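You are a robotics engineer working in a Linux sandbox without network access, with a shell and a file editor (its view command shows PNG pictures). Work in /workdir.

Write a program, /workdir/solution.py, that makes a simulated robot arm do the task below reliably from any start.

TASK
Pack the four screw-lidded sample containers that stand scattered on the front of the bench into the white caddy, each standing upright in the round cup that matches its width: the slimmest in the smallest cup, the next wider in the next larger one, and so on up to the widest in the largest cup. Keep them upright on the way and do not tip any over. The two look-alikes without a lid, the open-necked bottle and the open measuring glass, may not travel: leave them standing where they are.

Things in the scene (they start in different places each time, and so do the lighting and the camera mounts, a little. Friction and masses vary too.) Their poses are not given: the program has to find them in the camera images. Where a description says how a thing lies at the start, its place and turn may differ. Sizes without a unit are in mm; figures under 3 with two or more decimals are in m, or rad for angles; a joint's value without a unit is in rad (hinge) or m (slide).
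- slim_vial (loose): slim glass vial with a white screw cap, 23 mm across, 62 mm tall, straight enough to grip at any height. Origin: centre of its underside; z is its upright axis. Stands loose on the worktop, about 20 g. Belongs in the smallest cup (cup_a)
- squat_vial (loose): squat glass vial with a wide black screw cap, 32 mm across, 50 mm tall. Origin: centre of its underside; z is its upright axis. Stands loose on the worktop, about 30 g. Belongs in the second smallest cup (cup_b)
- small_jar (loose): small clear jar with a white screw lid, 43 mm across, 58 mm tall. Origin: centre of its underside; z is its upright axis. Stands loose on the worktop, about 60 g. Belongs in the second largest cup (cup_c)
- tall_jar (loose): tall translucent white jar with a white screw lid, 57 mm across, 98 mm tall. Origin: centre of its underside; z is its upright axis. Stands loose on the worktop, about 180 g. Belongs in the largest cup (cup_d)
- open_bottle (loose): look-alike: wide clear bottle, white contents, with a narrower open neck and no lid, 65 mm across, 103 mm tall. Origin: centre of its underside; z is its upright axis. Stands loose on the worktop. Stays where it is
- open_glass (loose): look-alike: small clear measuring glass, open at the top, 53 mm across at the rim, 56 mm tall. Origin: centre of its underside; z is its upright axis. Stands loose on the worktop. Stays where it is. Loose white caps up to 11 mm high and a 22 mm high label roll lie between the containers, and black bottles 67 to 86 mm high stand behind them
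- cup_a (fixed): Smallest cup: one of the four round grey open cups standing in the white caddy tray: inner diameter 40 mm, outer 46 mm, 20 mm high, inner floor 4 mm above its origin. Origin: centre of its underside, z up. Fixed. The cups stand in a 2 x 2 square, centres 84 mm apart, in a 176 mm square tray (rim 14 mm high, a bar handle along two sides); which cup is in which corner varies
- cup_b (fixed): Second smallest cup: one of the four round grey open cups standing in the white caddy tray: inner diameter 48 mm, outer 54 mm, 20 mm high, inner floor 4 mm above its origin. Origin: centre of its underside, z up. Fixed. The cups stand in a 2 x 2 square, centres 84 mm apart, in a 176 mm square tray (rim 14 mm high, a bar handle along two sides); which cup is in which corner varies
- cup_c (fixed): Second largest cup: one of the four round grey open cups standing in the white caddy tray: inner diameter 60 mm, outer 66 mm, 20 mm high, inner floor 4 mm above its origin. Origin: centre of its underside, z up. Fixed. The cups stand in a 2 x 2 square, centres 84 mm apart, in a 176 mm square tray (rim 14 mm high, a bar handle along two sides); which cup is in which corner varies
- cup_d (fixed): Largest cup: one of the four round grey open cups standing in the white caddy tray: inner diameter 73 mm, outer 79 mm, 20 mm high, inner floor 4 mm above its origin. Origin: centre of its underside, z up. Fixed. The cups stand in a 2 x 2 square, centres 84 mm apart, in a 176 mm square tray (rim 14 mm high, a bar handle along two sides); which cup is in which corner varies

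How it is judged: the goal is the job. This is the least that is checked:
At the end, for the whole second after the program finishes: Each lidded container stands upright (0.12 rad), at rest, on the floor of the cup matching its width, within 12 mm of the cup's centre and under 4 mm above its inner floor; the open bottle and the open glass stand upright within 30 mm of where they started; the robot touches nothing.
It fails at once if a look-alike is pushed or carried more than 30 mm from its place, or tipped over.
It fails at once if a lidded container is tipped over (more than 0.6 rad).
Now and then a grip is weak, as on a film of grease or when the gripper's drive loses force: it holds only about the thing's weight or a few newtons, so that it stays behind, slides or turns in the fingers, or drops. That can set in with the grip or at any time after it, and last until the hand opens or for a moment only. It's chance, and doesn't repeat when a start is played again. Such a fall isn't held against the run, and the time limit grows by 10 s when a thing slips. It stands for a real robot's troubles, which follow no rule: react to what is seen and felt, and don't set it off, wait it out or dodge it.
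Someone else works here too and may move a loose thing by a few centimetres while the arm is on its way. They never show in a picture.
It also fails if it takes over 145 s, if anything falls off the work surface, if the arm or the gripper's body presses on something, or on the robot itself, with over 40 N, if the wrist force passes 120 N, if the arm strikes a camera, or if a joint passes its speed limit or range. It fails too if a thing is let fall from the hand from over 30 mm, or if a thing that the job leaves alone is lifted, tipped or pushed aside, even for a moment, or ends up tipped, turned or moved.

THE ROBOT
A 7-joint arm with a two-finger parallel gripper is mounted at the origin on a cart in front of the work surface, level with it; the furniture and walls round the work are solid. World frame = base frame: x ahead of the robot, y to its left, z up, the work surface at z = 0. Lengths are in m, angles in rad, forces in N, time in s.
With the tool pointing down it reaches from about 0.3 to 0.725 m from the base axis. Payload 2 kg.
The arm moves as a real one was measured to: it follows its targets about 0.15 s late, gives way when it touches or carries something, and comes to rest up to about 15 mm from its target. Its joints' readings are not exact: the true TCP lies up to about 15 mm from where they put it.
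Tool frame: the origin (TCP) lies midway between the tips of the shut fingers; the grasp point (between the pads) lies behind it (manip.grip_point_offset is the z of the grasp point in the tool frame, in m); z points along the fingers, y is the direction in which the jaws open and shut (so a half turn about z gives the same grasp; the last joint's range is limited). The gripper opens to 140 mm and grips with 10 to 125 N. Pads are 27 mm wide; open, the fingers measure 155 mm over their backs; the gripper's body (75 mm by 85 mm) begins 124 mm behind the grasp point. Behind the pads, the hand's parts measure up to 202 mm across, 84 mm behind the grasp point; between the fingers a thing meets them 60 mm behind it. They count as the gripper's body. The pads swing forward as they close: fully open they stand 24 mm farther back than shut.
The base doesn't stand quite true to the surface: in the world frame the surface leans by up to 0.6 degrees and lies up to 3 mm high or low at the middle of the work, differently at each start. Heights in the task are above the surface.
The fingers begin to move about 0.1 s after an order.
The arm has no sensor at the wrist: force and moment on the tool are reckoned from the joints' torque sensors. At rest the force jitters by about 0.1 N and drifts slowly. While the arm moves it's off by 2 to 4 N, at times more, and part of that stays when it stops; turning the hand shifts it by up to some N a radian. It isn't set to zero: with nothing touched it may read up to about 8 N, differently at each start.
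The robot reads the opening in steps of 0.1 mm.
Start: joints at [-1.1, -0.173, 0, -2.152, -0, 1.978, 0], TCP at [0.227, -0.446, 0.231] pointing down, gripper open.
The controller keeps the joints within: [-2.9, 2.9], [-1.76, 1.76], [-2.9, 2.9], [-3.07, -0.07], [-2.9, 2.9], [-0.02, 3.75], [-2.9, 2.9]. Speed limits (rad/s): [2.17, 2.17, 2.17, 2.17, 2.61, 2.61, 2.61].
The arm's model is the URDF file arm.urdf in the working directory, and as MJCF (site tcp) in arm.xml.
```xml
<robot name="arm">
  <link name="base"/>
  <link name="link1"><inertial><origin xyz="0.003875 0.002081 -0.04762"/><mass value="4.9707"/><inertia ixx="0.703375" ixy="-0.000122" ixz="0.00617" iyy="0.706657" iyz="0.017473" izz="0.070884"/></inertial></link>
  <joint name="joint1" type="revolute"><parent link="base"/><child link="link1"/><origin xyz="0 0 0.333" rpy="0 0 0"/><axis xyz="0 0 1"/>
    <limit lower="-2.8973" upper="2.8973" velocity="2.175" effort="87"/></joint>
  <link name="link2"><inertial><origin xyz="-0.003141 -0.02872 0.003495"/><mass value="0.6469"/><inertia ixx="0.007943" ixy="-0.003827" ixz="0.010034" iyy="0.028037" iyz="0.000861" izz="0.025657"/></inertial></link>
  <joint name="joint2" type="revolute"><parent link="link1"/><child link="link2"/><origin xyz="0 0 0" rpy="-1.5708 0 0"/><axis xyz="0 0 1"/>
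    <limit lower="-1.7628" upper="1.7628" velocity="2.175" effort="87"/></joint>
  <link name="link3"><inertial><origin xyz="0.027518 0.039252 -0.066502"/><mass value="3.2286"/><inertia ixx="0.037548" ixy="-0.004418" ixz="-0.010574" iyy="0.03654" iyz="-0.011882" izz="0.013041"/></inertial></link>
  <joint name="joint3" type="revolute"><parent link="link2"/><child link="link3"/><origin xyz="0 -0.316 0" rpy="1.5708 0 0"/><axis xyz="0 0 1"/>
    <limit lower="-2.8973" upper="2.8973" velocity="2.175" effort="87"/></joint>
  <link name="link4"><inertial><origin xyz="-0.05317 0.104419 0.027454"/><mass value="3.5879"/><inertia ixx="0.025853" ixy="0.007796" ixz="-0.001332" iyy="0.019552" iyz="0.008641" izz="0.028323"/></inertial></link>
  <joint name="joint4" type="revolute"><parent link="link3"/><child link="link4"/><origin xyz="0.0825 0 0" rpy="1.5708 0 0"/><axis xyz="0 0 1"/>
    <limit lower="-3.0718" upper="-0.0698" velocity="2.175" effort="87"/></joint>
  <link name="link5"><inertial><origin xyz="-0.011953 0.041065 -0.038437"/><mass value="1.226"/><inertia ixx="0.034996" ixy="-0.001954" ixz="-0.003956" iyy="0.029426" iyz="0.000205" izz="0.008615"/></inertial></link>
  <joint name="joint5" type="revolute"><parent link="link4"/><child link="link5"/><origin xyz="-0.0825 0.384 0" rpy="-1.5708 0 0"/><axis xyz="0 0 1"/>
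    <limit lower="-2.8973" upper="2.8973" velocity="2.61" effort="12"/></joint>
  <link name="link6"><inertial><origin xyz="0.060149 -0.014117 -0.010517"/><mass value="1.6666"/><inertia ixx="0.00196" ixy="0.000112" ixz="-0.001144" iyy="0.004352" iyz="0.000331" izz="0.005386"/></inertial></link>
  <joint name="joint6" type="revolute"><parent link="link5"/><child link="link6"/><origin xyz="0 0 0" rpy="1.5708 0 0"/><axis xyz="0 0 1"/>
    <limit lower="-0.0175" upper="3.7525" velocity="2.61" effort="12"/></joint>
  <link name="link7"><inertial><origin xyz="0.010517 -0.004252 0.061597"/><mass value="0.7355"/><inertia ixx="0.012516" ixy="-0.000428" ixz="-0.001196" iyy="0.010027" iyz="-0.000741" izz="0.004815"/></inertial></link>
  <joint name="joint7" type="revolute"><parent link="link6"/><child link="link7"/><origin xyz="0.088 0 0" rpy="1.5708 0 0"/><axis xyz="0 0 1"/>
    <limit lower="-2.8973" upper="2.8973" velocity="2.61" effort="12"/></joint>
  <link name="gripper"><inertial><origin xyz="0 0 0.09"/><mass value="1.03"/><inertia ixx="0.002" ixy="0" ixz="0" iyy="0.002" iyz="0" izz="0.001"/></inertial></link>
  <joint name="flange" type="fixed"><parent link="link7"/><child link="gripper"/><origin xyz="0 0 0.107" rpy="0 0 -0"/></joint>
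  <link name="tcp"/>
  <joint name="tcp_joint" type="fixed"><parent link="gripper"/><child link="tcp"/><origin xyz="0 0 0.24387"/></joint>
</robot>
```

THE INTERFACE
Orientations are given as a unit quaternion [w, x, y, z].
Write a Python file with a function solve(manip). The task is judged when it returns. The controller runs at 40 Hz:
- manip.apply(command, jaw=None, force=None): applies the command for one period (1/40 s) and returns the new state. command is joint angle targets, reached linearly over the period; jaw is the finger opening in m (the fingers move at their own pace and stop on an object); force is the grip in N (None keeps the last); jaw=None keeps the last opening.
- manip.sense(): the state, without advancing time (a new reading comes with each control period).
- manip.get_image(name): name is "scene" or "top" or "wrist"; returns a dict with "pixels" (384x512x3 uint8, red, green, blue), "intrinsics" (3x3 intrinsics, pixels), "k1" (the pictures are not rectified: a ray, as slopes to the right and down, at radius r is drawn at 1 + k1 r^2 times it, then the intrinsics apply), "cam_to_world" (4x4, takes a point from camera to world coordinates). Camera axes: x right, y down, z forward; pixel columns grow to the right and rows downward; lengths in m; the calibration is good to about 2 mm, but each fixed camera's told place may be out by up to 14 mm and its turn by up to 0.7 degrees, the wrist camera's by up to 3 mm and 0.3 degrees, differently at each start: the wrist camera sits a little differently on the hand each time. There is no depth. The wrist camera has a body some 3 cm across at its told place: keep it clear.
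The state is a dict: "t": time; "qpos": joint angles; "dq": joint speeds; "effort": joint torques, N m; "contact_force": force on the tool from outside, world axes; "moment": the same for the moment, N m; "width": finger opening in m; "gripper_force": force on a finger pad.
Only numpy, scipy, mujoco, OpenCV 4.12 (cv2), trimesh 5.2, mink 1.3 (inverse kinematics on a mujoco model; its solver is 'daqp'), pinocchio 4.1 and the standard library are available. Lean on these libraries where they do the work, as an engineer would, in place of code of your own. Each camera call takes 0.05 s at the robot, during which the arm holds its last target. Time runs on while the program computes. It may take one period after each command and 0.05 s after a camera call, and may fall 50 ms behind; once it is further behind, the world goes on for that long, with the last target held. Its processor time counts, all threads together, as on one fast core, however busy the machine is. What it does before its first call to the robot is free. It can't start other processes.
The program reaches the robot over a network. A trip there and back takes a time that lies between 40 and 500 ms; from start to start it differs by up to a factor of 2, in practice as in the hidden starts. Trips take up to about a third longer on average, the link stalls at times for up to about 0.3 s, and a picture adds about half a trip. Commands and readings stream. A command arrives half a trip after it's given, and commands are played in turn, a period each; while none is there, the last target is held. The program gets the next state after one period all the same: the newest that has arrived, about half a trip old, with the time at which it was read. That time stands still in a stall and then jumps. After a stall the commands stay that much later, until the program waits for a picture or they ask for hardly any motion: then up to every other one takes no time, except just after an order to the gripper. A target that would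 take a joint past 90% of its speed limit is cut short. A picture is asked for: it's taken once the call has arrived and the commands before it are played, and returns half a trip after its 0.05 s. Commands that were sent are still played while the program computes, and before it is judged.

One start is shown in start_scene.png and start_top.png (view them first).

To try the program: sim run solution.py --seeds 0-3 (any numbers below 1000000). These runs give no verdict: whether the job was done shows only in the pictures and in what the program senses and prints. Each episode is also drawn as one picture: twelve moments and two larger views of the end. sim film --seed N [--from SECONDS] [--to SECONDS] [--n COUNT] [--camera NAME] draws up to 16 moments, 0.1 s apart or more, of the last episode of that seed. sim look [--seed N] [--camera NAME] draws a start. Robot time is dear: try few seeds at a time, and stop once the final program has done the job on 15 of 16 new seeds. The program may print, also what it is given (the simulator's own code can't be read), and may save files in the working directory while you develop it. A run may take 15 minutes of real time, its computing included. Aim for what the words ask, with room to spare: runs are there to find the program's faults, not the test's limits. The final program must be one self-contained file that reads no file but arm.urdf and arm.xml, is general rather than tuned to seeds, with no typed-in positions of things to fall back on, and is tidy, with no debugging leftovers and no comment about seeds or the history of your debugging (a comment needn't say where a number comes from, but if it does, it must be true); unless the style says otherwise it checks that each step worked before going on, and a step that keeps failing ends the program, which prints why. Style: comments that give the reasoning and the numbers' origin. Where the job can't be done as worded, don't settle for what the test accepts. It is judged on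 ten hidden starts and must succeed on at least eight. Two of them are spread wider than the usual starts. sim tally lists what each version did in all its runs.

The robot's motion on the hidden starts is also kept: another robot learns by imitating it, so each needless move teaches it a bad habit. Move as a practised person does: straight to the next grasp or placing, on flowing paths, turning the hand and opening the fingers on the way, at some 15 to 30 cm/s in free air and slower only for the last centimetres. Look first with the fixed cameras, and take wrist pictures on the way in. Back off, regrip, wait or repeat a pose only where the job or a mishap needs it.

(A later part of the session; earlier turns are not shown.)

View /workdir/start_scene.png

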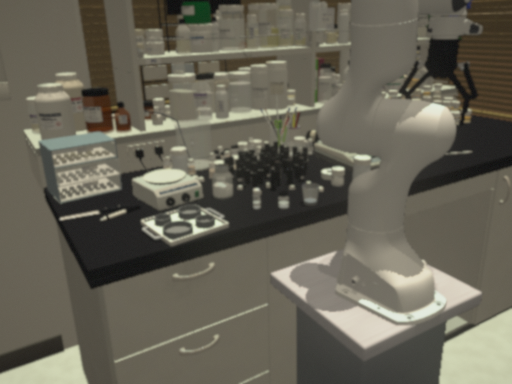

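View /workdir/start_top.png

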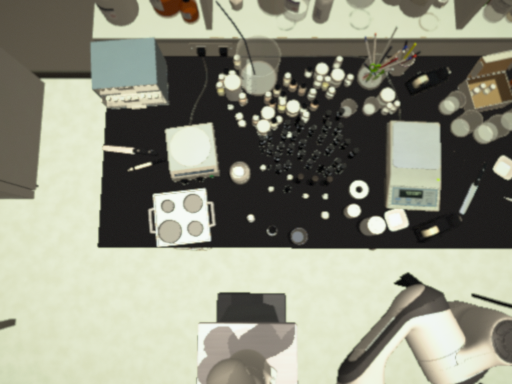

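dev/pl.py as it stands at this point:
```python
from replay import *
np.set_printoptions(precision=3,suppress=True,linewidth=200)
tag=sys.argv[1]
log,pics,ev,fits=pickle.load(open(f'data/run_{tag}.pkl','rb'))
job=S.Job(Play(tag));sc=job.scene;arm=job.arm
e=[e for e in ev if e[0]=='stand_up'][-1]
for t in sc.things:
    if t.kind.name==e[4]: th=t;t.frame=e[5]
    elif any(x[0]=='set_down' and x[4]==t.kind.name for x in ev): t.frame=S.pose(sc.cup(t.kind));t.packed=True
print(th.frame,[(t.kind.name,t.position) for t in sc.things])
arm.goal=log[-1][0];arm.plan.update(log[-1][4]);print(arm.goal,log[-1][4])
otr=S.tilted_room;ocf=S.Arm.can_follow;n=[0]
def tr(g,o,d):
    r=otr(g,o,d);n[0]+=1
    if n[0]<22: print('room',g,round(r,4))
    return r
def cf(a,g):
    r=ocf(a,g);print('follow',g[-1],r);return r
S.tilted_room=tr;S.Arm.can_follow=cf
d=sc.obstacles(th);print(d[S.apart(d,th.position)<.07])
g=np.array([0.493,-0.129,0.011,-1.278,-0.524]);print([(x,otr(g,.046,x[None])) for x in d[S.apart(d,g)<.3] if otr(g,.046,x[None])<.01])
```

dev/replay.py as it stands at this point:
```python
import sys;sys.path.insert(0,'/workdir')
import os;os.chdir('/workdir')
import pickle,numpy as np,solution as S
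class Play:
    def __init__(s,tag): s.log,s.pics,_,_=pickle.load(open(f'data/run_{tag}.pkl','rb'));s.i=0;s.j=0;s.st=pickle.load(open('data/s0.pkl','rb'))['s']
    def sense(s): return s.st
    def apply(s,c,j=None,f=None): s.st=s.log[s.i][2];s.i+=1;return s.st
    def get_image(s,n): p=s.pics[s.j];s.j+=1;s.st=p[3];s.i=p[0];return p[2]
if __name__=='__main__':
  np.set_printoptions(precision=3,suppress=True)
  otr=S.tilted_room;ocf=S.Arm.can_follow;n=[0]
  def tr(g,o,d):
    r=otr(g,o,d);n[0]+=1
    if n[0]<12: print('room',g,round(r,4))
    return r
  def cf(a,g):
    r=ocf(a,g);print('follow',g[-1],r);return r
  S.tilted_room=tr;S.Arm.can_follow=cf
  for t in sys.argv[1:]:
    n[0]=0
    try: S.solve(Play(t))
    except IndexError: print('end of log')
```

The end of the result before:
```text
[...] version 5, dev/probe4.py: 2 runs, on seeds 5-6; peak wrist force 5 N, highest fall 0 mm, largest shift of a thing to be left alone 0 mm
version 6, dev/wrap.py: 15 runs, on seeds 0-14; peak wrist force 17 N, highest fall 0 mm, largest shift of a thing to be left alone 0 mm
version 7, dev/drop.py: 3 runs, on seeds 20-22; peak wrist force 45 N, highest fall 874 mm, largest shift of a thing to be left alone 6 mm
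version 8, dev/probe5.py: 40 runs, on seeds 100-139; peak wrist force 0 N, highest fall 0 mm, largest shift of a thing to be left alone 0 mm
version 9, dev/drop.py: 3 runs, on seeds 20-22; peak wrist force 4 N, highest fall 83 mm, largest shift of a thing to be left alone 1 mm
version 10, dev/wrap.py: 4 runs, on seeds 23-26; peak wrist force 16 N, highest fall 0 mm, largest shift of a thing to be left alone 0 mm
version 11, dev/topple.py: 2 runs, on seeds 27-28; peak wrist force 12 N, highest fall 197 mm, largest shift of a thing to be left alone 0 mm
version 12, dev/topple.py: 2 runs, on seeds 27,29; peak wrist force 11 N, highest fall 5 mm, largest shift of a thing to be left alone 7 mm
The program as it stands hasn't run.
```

```bash
cd /workdir; cp solution.py dev/v2.py; sim run solution.py --seeds 200-203 | tee /tmp/f1
cat > dev/ends.py <<'E'
import sys,re,cv2,numpy as np
ps=re.findall(r'picture: (\S+)',open(sys.argv[1]).read());ims=[]
for p in ps:
    a=cv2.imread(p)[675:].copy();a=(255*(a/255.)**.75).astype(np.uint8);cv2.putText(a,p.split('_')[-1][:-4],(10,50),0,1,(0,255,255),2);ims.append(cv2.resize(a,None,fx=.83,fy=.83,interpolation=cv2.INTER_AREA))
ims+=[ims[0]*0]*(len(ims)%2)
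cv2.imwrite('/workdir/pics/ends.png',np.vstack([np.hstack(ims[i:i+2]) for i in range(0,len(ims),2)]))
E
python dev/ends.py /tmp/f1
```

View /workdir/pics/ends.png

```text
seed 200: ran (36.02 s, 0.12 s of it while the program computed)
  peaks (forces smoothed over 0.04 s; joint_speed as a share of its limit): {'wrist_N': 7.95, 'joint_speed': 0.64}
  printed:
    squat vial: the grip gave way, closing again
    all four containers are packed
seed 201: ran (38.05 s, 0.21 s of it while the program computed)
  peaks (forces smoothed over 0.04 s; joint_speed as a share of its limit): {'wrist_N': 17.57, 'joint_speed': 0.36}
  printed:
    all four containers are packed
seed 202: ran (36.82 s, 0.23 s of it while the program computed)
  peaks (forces smoothed over 0.04 s; joint_speed as a share of its limit): {'wrist_N': 8.01, 'joint_speed': 0.44}
  printed:
    small jar: the grip gave way, closing again
    squat vial: the grip gave way, closing again
    all four containers are packed
seed 203: ran (35.04 s, 0.22 s of it while the program computed)
  peaks (forces smoothed over 0.04 s; joint_speed as a share of its limit): {'wrist_N': 7.67, 'joint_speed': 0.55}; upsets: ['slim_vial was moved 23 mm at 1.7 s']
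  printed:
    all four containers are packed
seed 200 drawn, picture: /workdir/pics/film_94_200.png
seed 201 drawn, picture: /workdir/pics/film_94_201.png
seed 202 drawn, picture: /workdir/pics/film_94_202.png
seed 203 drawn, picture: /workdir/pics/film_94_203.png
4 run
```

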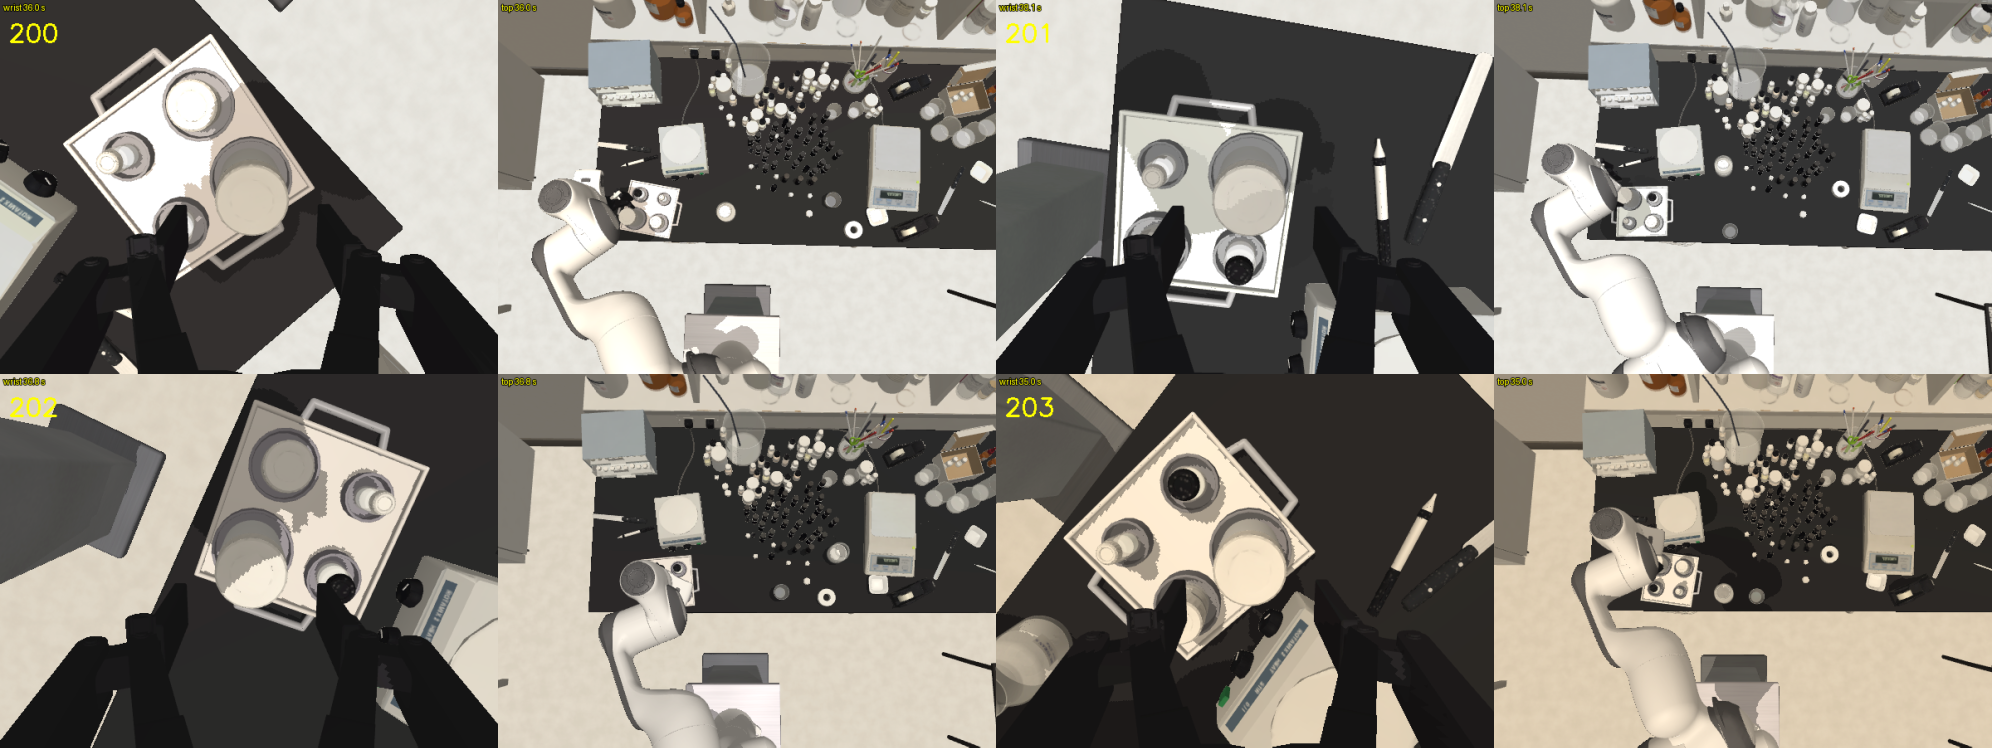

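```bash
cd /workdir; sim run solution.py --seeds 204-207 | tee /tmp/f2; python dev/ends.py /tmp/f2
```

View /workdir/pics/ends.png

```text
seed 204: ran (35.22 s, 0.24 s of it while the program computed)
  peaks (forces smoothed over 0.04 s; joint_speed as a share of its limit): {'wrist_N': 9.93, 'joint_speed': 0.62}
  printed:
    all four containers are packed
seed 205: ran (37.83 s, 0.2 s of it while the program computed)
  peaks (forces smoothed over 0.04 s; joint_speed as a share of its limit): {'wrist_N': 8.04, 'joint_speed': 0.37}; upsets: ['slim_vial was moved 21 mm at 2.5 s']
  printed:
    tall jar: the grip gave way, closing again
    all four containers are packed
seed 206: ran (33.62 s, 0.23 s of it while the program computed)
  peaks (forces smoothed over 0.04 s; joint_speed as a share of its limit): {'wrist_N': 15.76, 'joint_speed': 0.3}; upsets: ['slim_vial was moved 22 mm at 1.6 s']
  printed:
    all four containers are packed
seed 207: ran (31.72 s, 0.33 s of it while the program computed)
  peaks (forces smoothed over 0.04 s; joint_speed as a share of its limit): {'wrist_N': 8.62, 'joint_speed': 0.65}; upsets: ['slim_vial was moved 16 mm at 1.9 s']
  printed:
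    all four containers are packed
seed 204 drawn, picture: /workdir/pics/film_98_204.png
seed 205 drawn, picture: /workdir/pics/film_98_205.png
seed 206 drawn, picture: /workdir/pics/film_98_206.png
seed 207 drawn, picture: /workdir/pics/film_98_207.png
4 run
```

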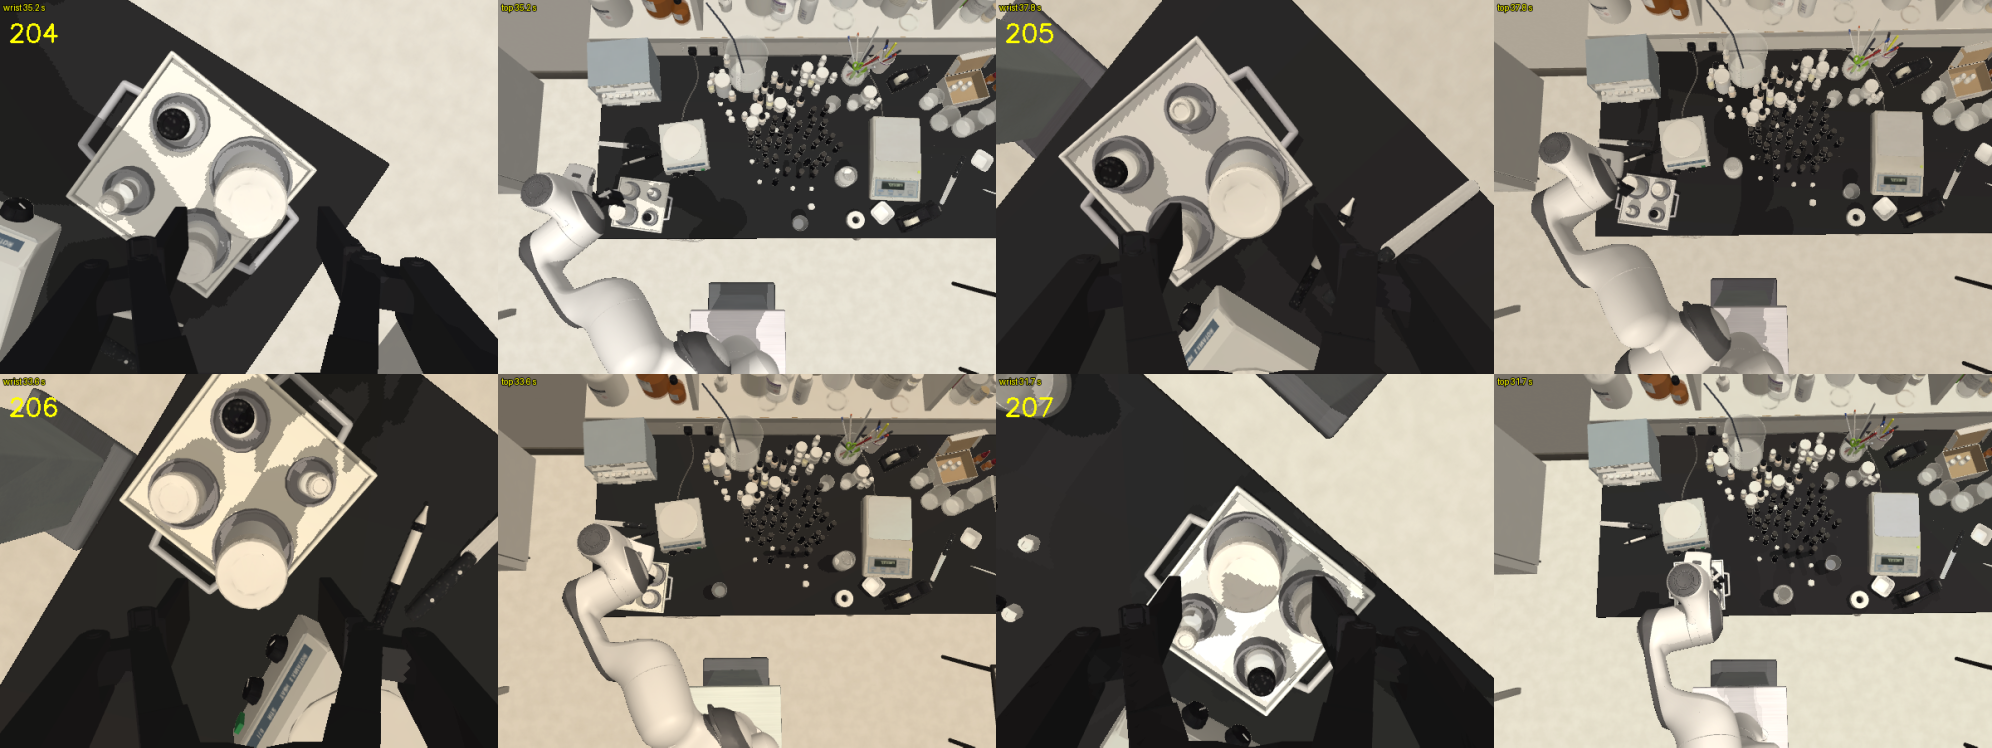

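```bash
cd /workdir; sim run solution.py --seeds 208-211 | tee /tmp/f3; python dev/ends.py /tmp/f3
```

View /workdir/pics/ends.png

```text
seed 208: ran (36.33 s, 0.23 s of it while the program computed)
  peaks (forces smoothed over 0.04 s; joint_speed as a share of its limit): {'wrist_N': 9.37, 'joint_speed': 0.63}
  printed:
    squat vial: the grip gave way, closing again
    small jar: the grip gave way, closing again
    all four containers are packed
seed 209: ran (32.08 s, 0.22 s of it while the program computed)
  peaks (forces smoothed over 0.04 s; joint_speed as a share of its limit): {'wrist_N': 8.77, 'joint_speed': 0.52}
  printed:
    all four containers are packed
seed 210: ran (36.85 s, 0.23 s of it while the program computed)
  peaks (forces smoothed over 0.04 s; joint_speed as a share of its limit): {'wrist_N': 7.44, 'joint_speed': 0.34}; upsets: ['slim_vial was moved 23 mm at 5.8 s']
  printed:
    all four containers are packed
seed 211: ran (35.11 s, 0.16 s of it while the program computed)
  peaks (forces smoothed over 0.04 s; joint_speed as a share of its limit): {'wrist_N': 8.36, 'joint_speed': 0.56}; upsets: ['slim_vial was moved 22 mm at 7.0 s']
  printed:
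    all four containers are packed
seed 208 drawn, picture: /workdir/pics/film_102_208.png
seed 209 drawn, picture: /workdir/pics/film_102_209.png
seed 210 drawn, picture: /workdir/pics/film_102_210.png
seed 211 drawn, picture: /workdir/pics/film_102_211.png
4 run
```

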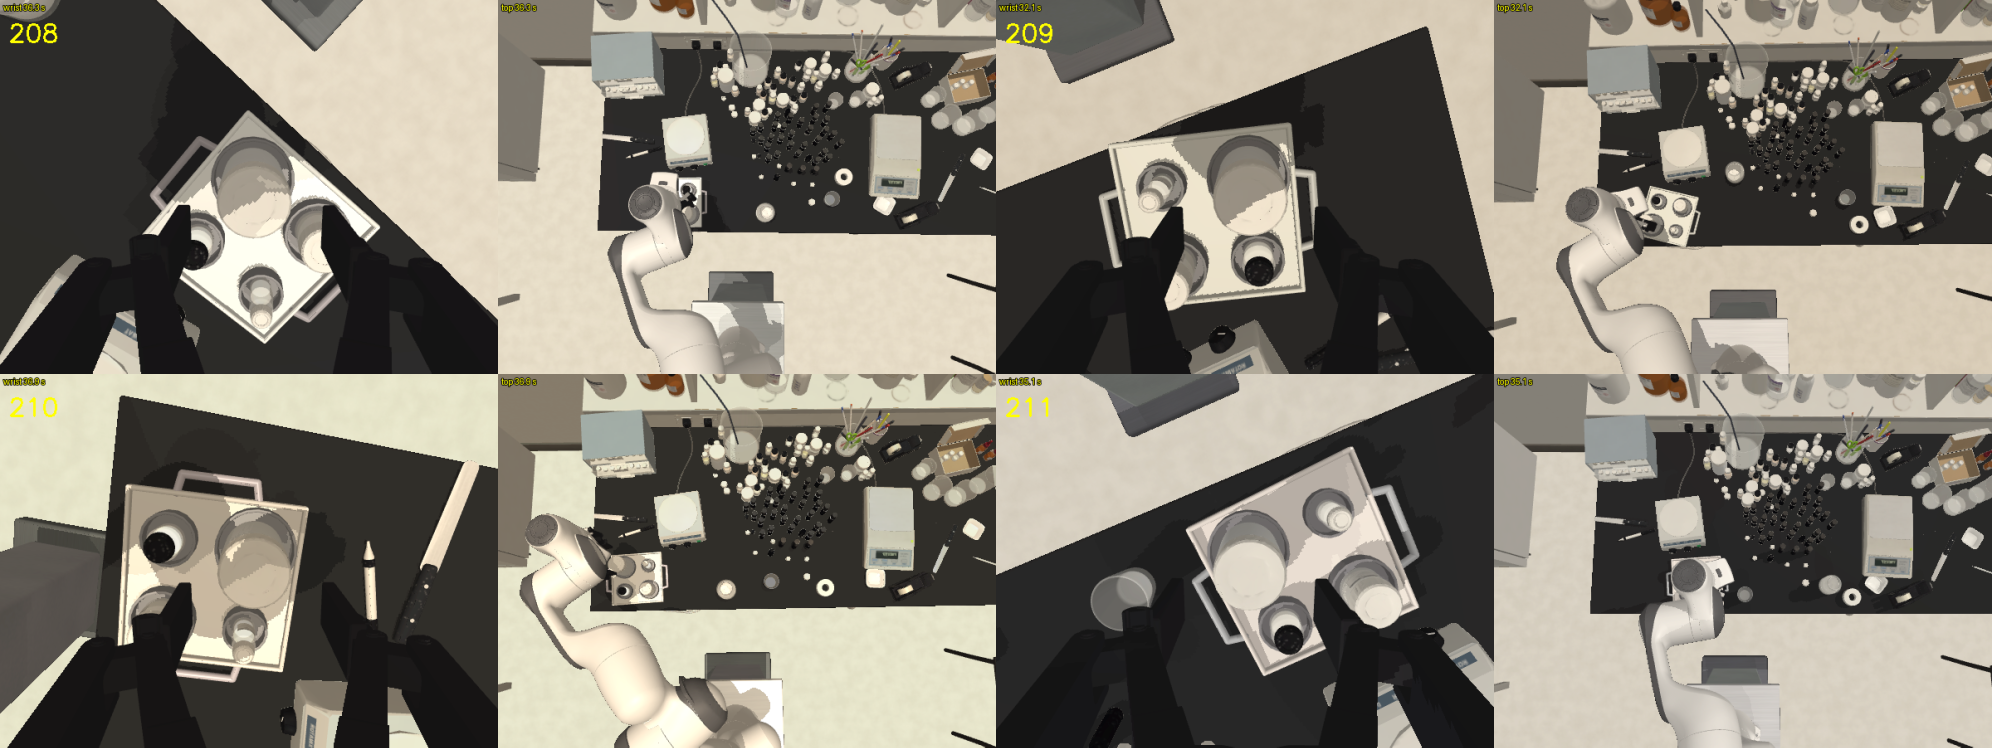

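```bash
cd /workdir; sim run solution.py --seeds 212-215 | tee /tmp/f4; python dev/ends.py /tmp/f4; sim tally | tail -3; sim film --seed 208 --from 2.5 --to 7 --n 16 --camera wrist
```

View /workdir/pics/ends.png

```text
seed 212: ran (33.19 s, 0.23 s of it while the program computed)
  peaks (forces smoothed over 0.04 s; joint_speed as a share of its limit): {'wrist_N': 7.38, 'joint_speed': 0.54}
  printed:
    all four containers are packed
seed 213: ran (39.93 s, 0.24 s of it while the program computed)
  peaks (forces smoothed over 0.04 s; joint_speed as a share of its limit): {'wrist_N': 6.99, 'joint_speed': 0.49}
  printed:
    all four containers are packed
seed 214: ran (34.38 s, 0.23 s of it while the program computed)
  peaks (forces smoothed over 0.04 s; joint_speed as a share of its limit): {'wrist_N': 8.96, 'joint_speed': 0.63}; upsets: ['slim_vial was moved 24 mm at 1.5 s']
  printed:
    all four containers are packed
seed 215: ran (34.62 s, 0.24 s of it while the program computed)
  peaks (forces smoothed over 0.04 s; joint_speed as a share of its limit): {'wrist_N': 8.54, 'joint_speed': 0.34}; upsets: ['slim_vial was moved 25 mm at 1.4 s']
  printed:
    small jar: the grip gave way, closing again
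    all four containers are packed
seed 212 drawn, picture: /workdir/pics/film_106_212.png
seed 213 drawn, picture: /workdir/pics/film_106_213.png
seed 214 drawn, picture: /workdir/pics/film_106_214.png
seed 215 drawn, picture: /workdir/pics/film_106_215.png
4 run
version 11, dev/topple.py: 2 runs, on seeds 27-28; peak wrist force 12 N, highest fall 197 mm, largest shift of a thing to be left alone 0 mm
version 12, dev/topple.py: 2 runs, on seeds 27,29; peak wrist force 11 N, highest fall 5 mm, largest shift of a thing to be left alone 7 mm
version 13, solution.py as it stands: 16 runs, on seeds 200-215; peak wrist force 18 N, highest fall 0 mm, largest shift of a thing to be left alone 0 mm
picture: /workdir/pics/part_1_208.png
```

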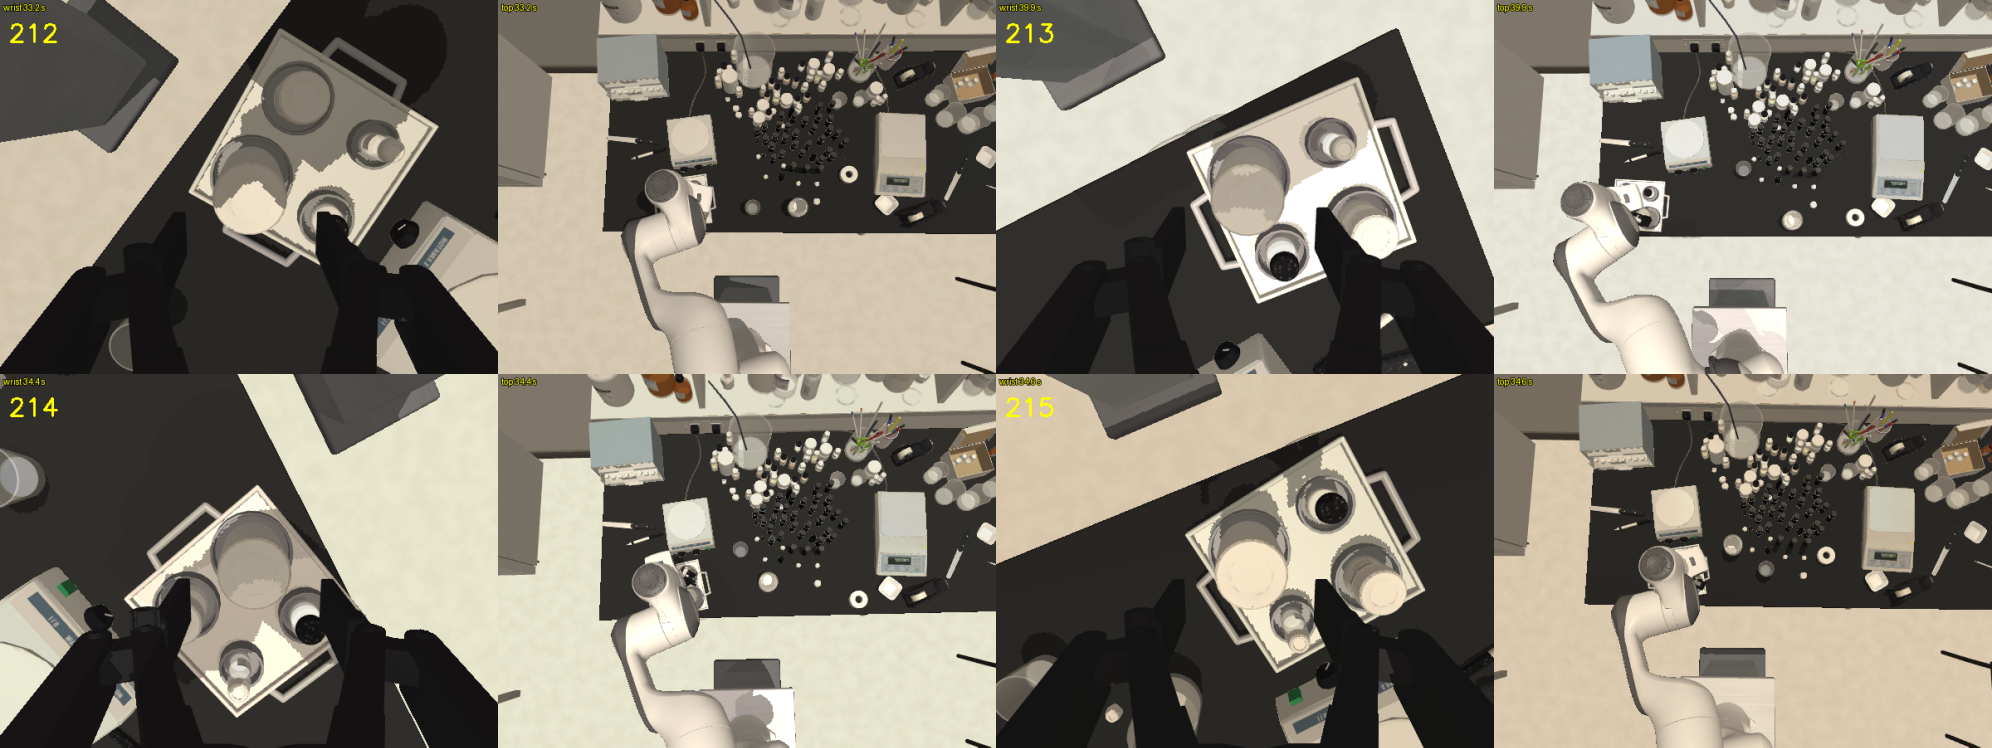

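```bash
cd /workdir/dev; sed -i '$d' pl.py; echo 'r=job.plan_stand_up(th,2*th.kind.radius+.014);print("PLAN",r[1],r[2])' >> pl.py; python pl.py 8203 2>&1 | tail -1; cd ..; cmp solution.py dev/v2.py && echo unchanged; grep -niE 'seed|dbg|debug|todo|pickle|open\(' solution.py; grep -n 'print(' solution.py; wc -l solution.py
```

```text
solution.Failure: the tall jar lies where the hand has no room to stand it up
unchanged
1001:                print(f"{thing.kind.name}: {mishap}")
1084:            print(f"{kind.name}: weak grip, closing again")
1146:                print(f"{kind.name}: the grip gave way, closing again")
1323:        print("all four containers are packed")
1325:        print(f"stopped: {failure}")
1325 solution.py
```

```bash
cd /workdir/dev; cat > pl2.py <<'E'
from replay import *
log,pics,ev,fits=pickle.load(open('data/run_8203.pkl','rb'))
for e in [e for e in ev if e[0]=='stand_up']:
    job=S.Job(Play('8203'));sc=job.scene;arm=job.arm
    i=max(j for j,p in enumerate(pics) if p[0]<=e[1])
    for t in sc.things:
        if t.kind.name==e[4]: th=t
        elif any(x[0]=='set_down' and x[4]==t.kind.name and x[2]<e[1] for x in ev): t.frame=S.pose(sc.cup(t.kind));t.packed=True
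    arm.goal=log[e[1]-1][0];arm.plan.update(log[e[1]-1][4]);arm.manip.j=i;arm.state=log[e[1]-1][2]
    print(e[4],sc.locate_lying(arm.look(),th),th.position.round(3),end=' ')
    r=job.plan_stand_up(th,2*th.kind.radius+.014);print('plan',r[1].round(3),r[2].round(2))
E
python pl2.py
```

```text
squat vial True [ 0.474 -0.096  0.016] plan [ 0.504 -0.126  0.   ] [ 0.5  -0.13  0.02 -2.    1.05]
slim vial True [ 0.489 -0.073  0.012] plan [ 0.549 -0.043  0.   ] [ 0.55 -0.04  0.03  2.    1.05]
tall jar True [ 0.482 -0.108  0.029] plan [ 0.482 -0.108  0.   ] [ 0.48 -0.11  0.04 -1.6   1.05]
```

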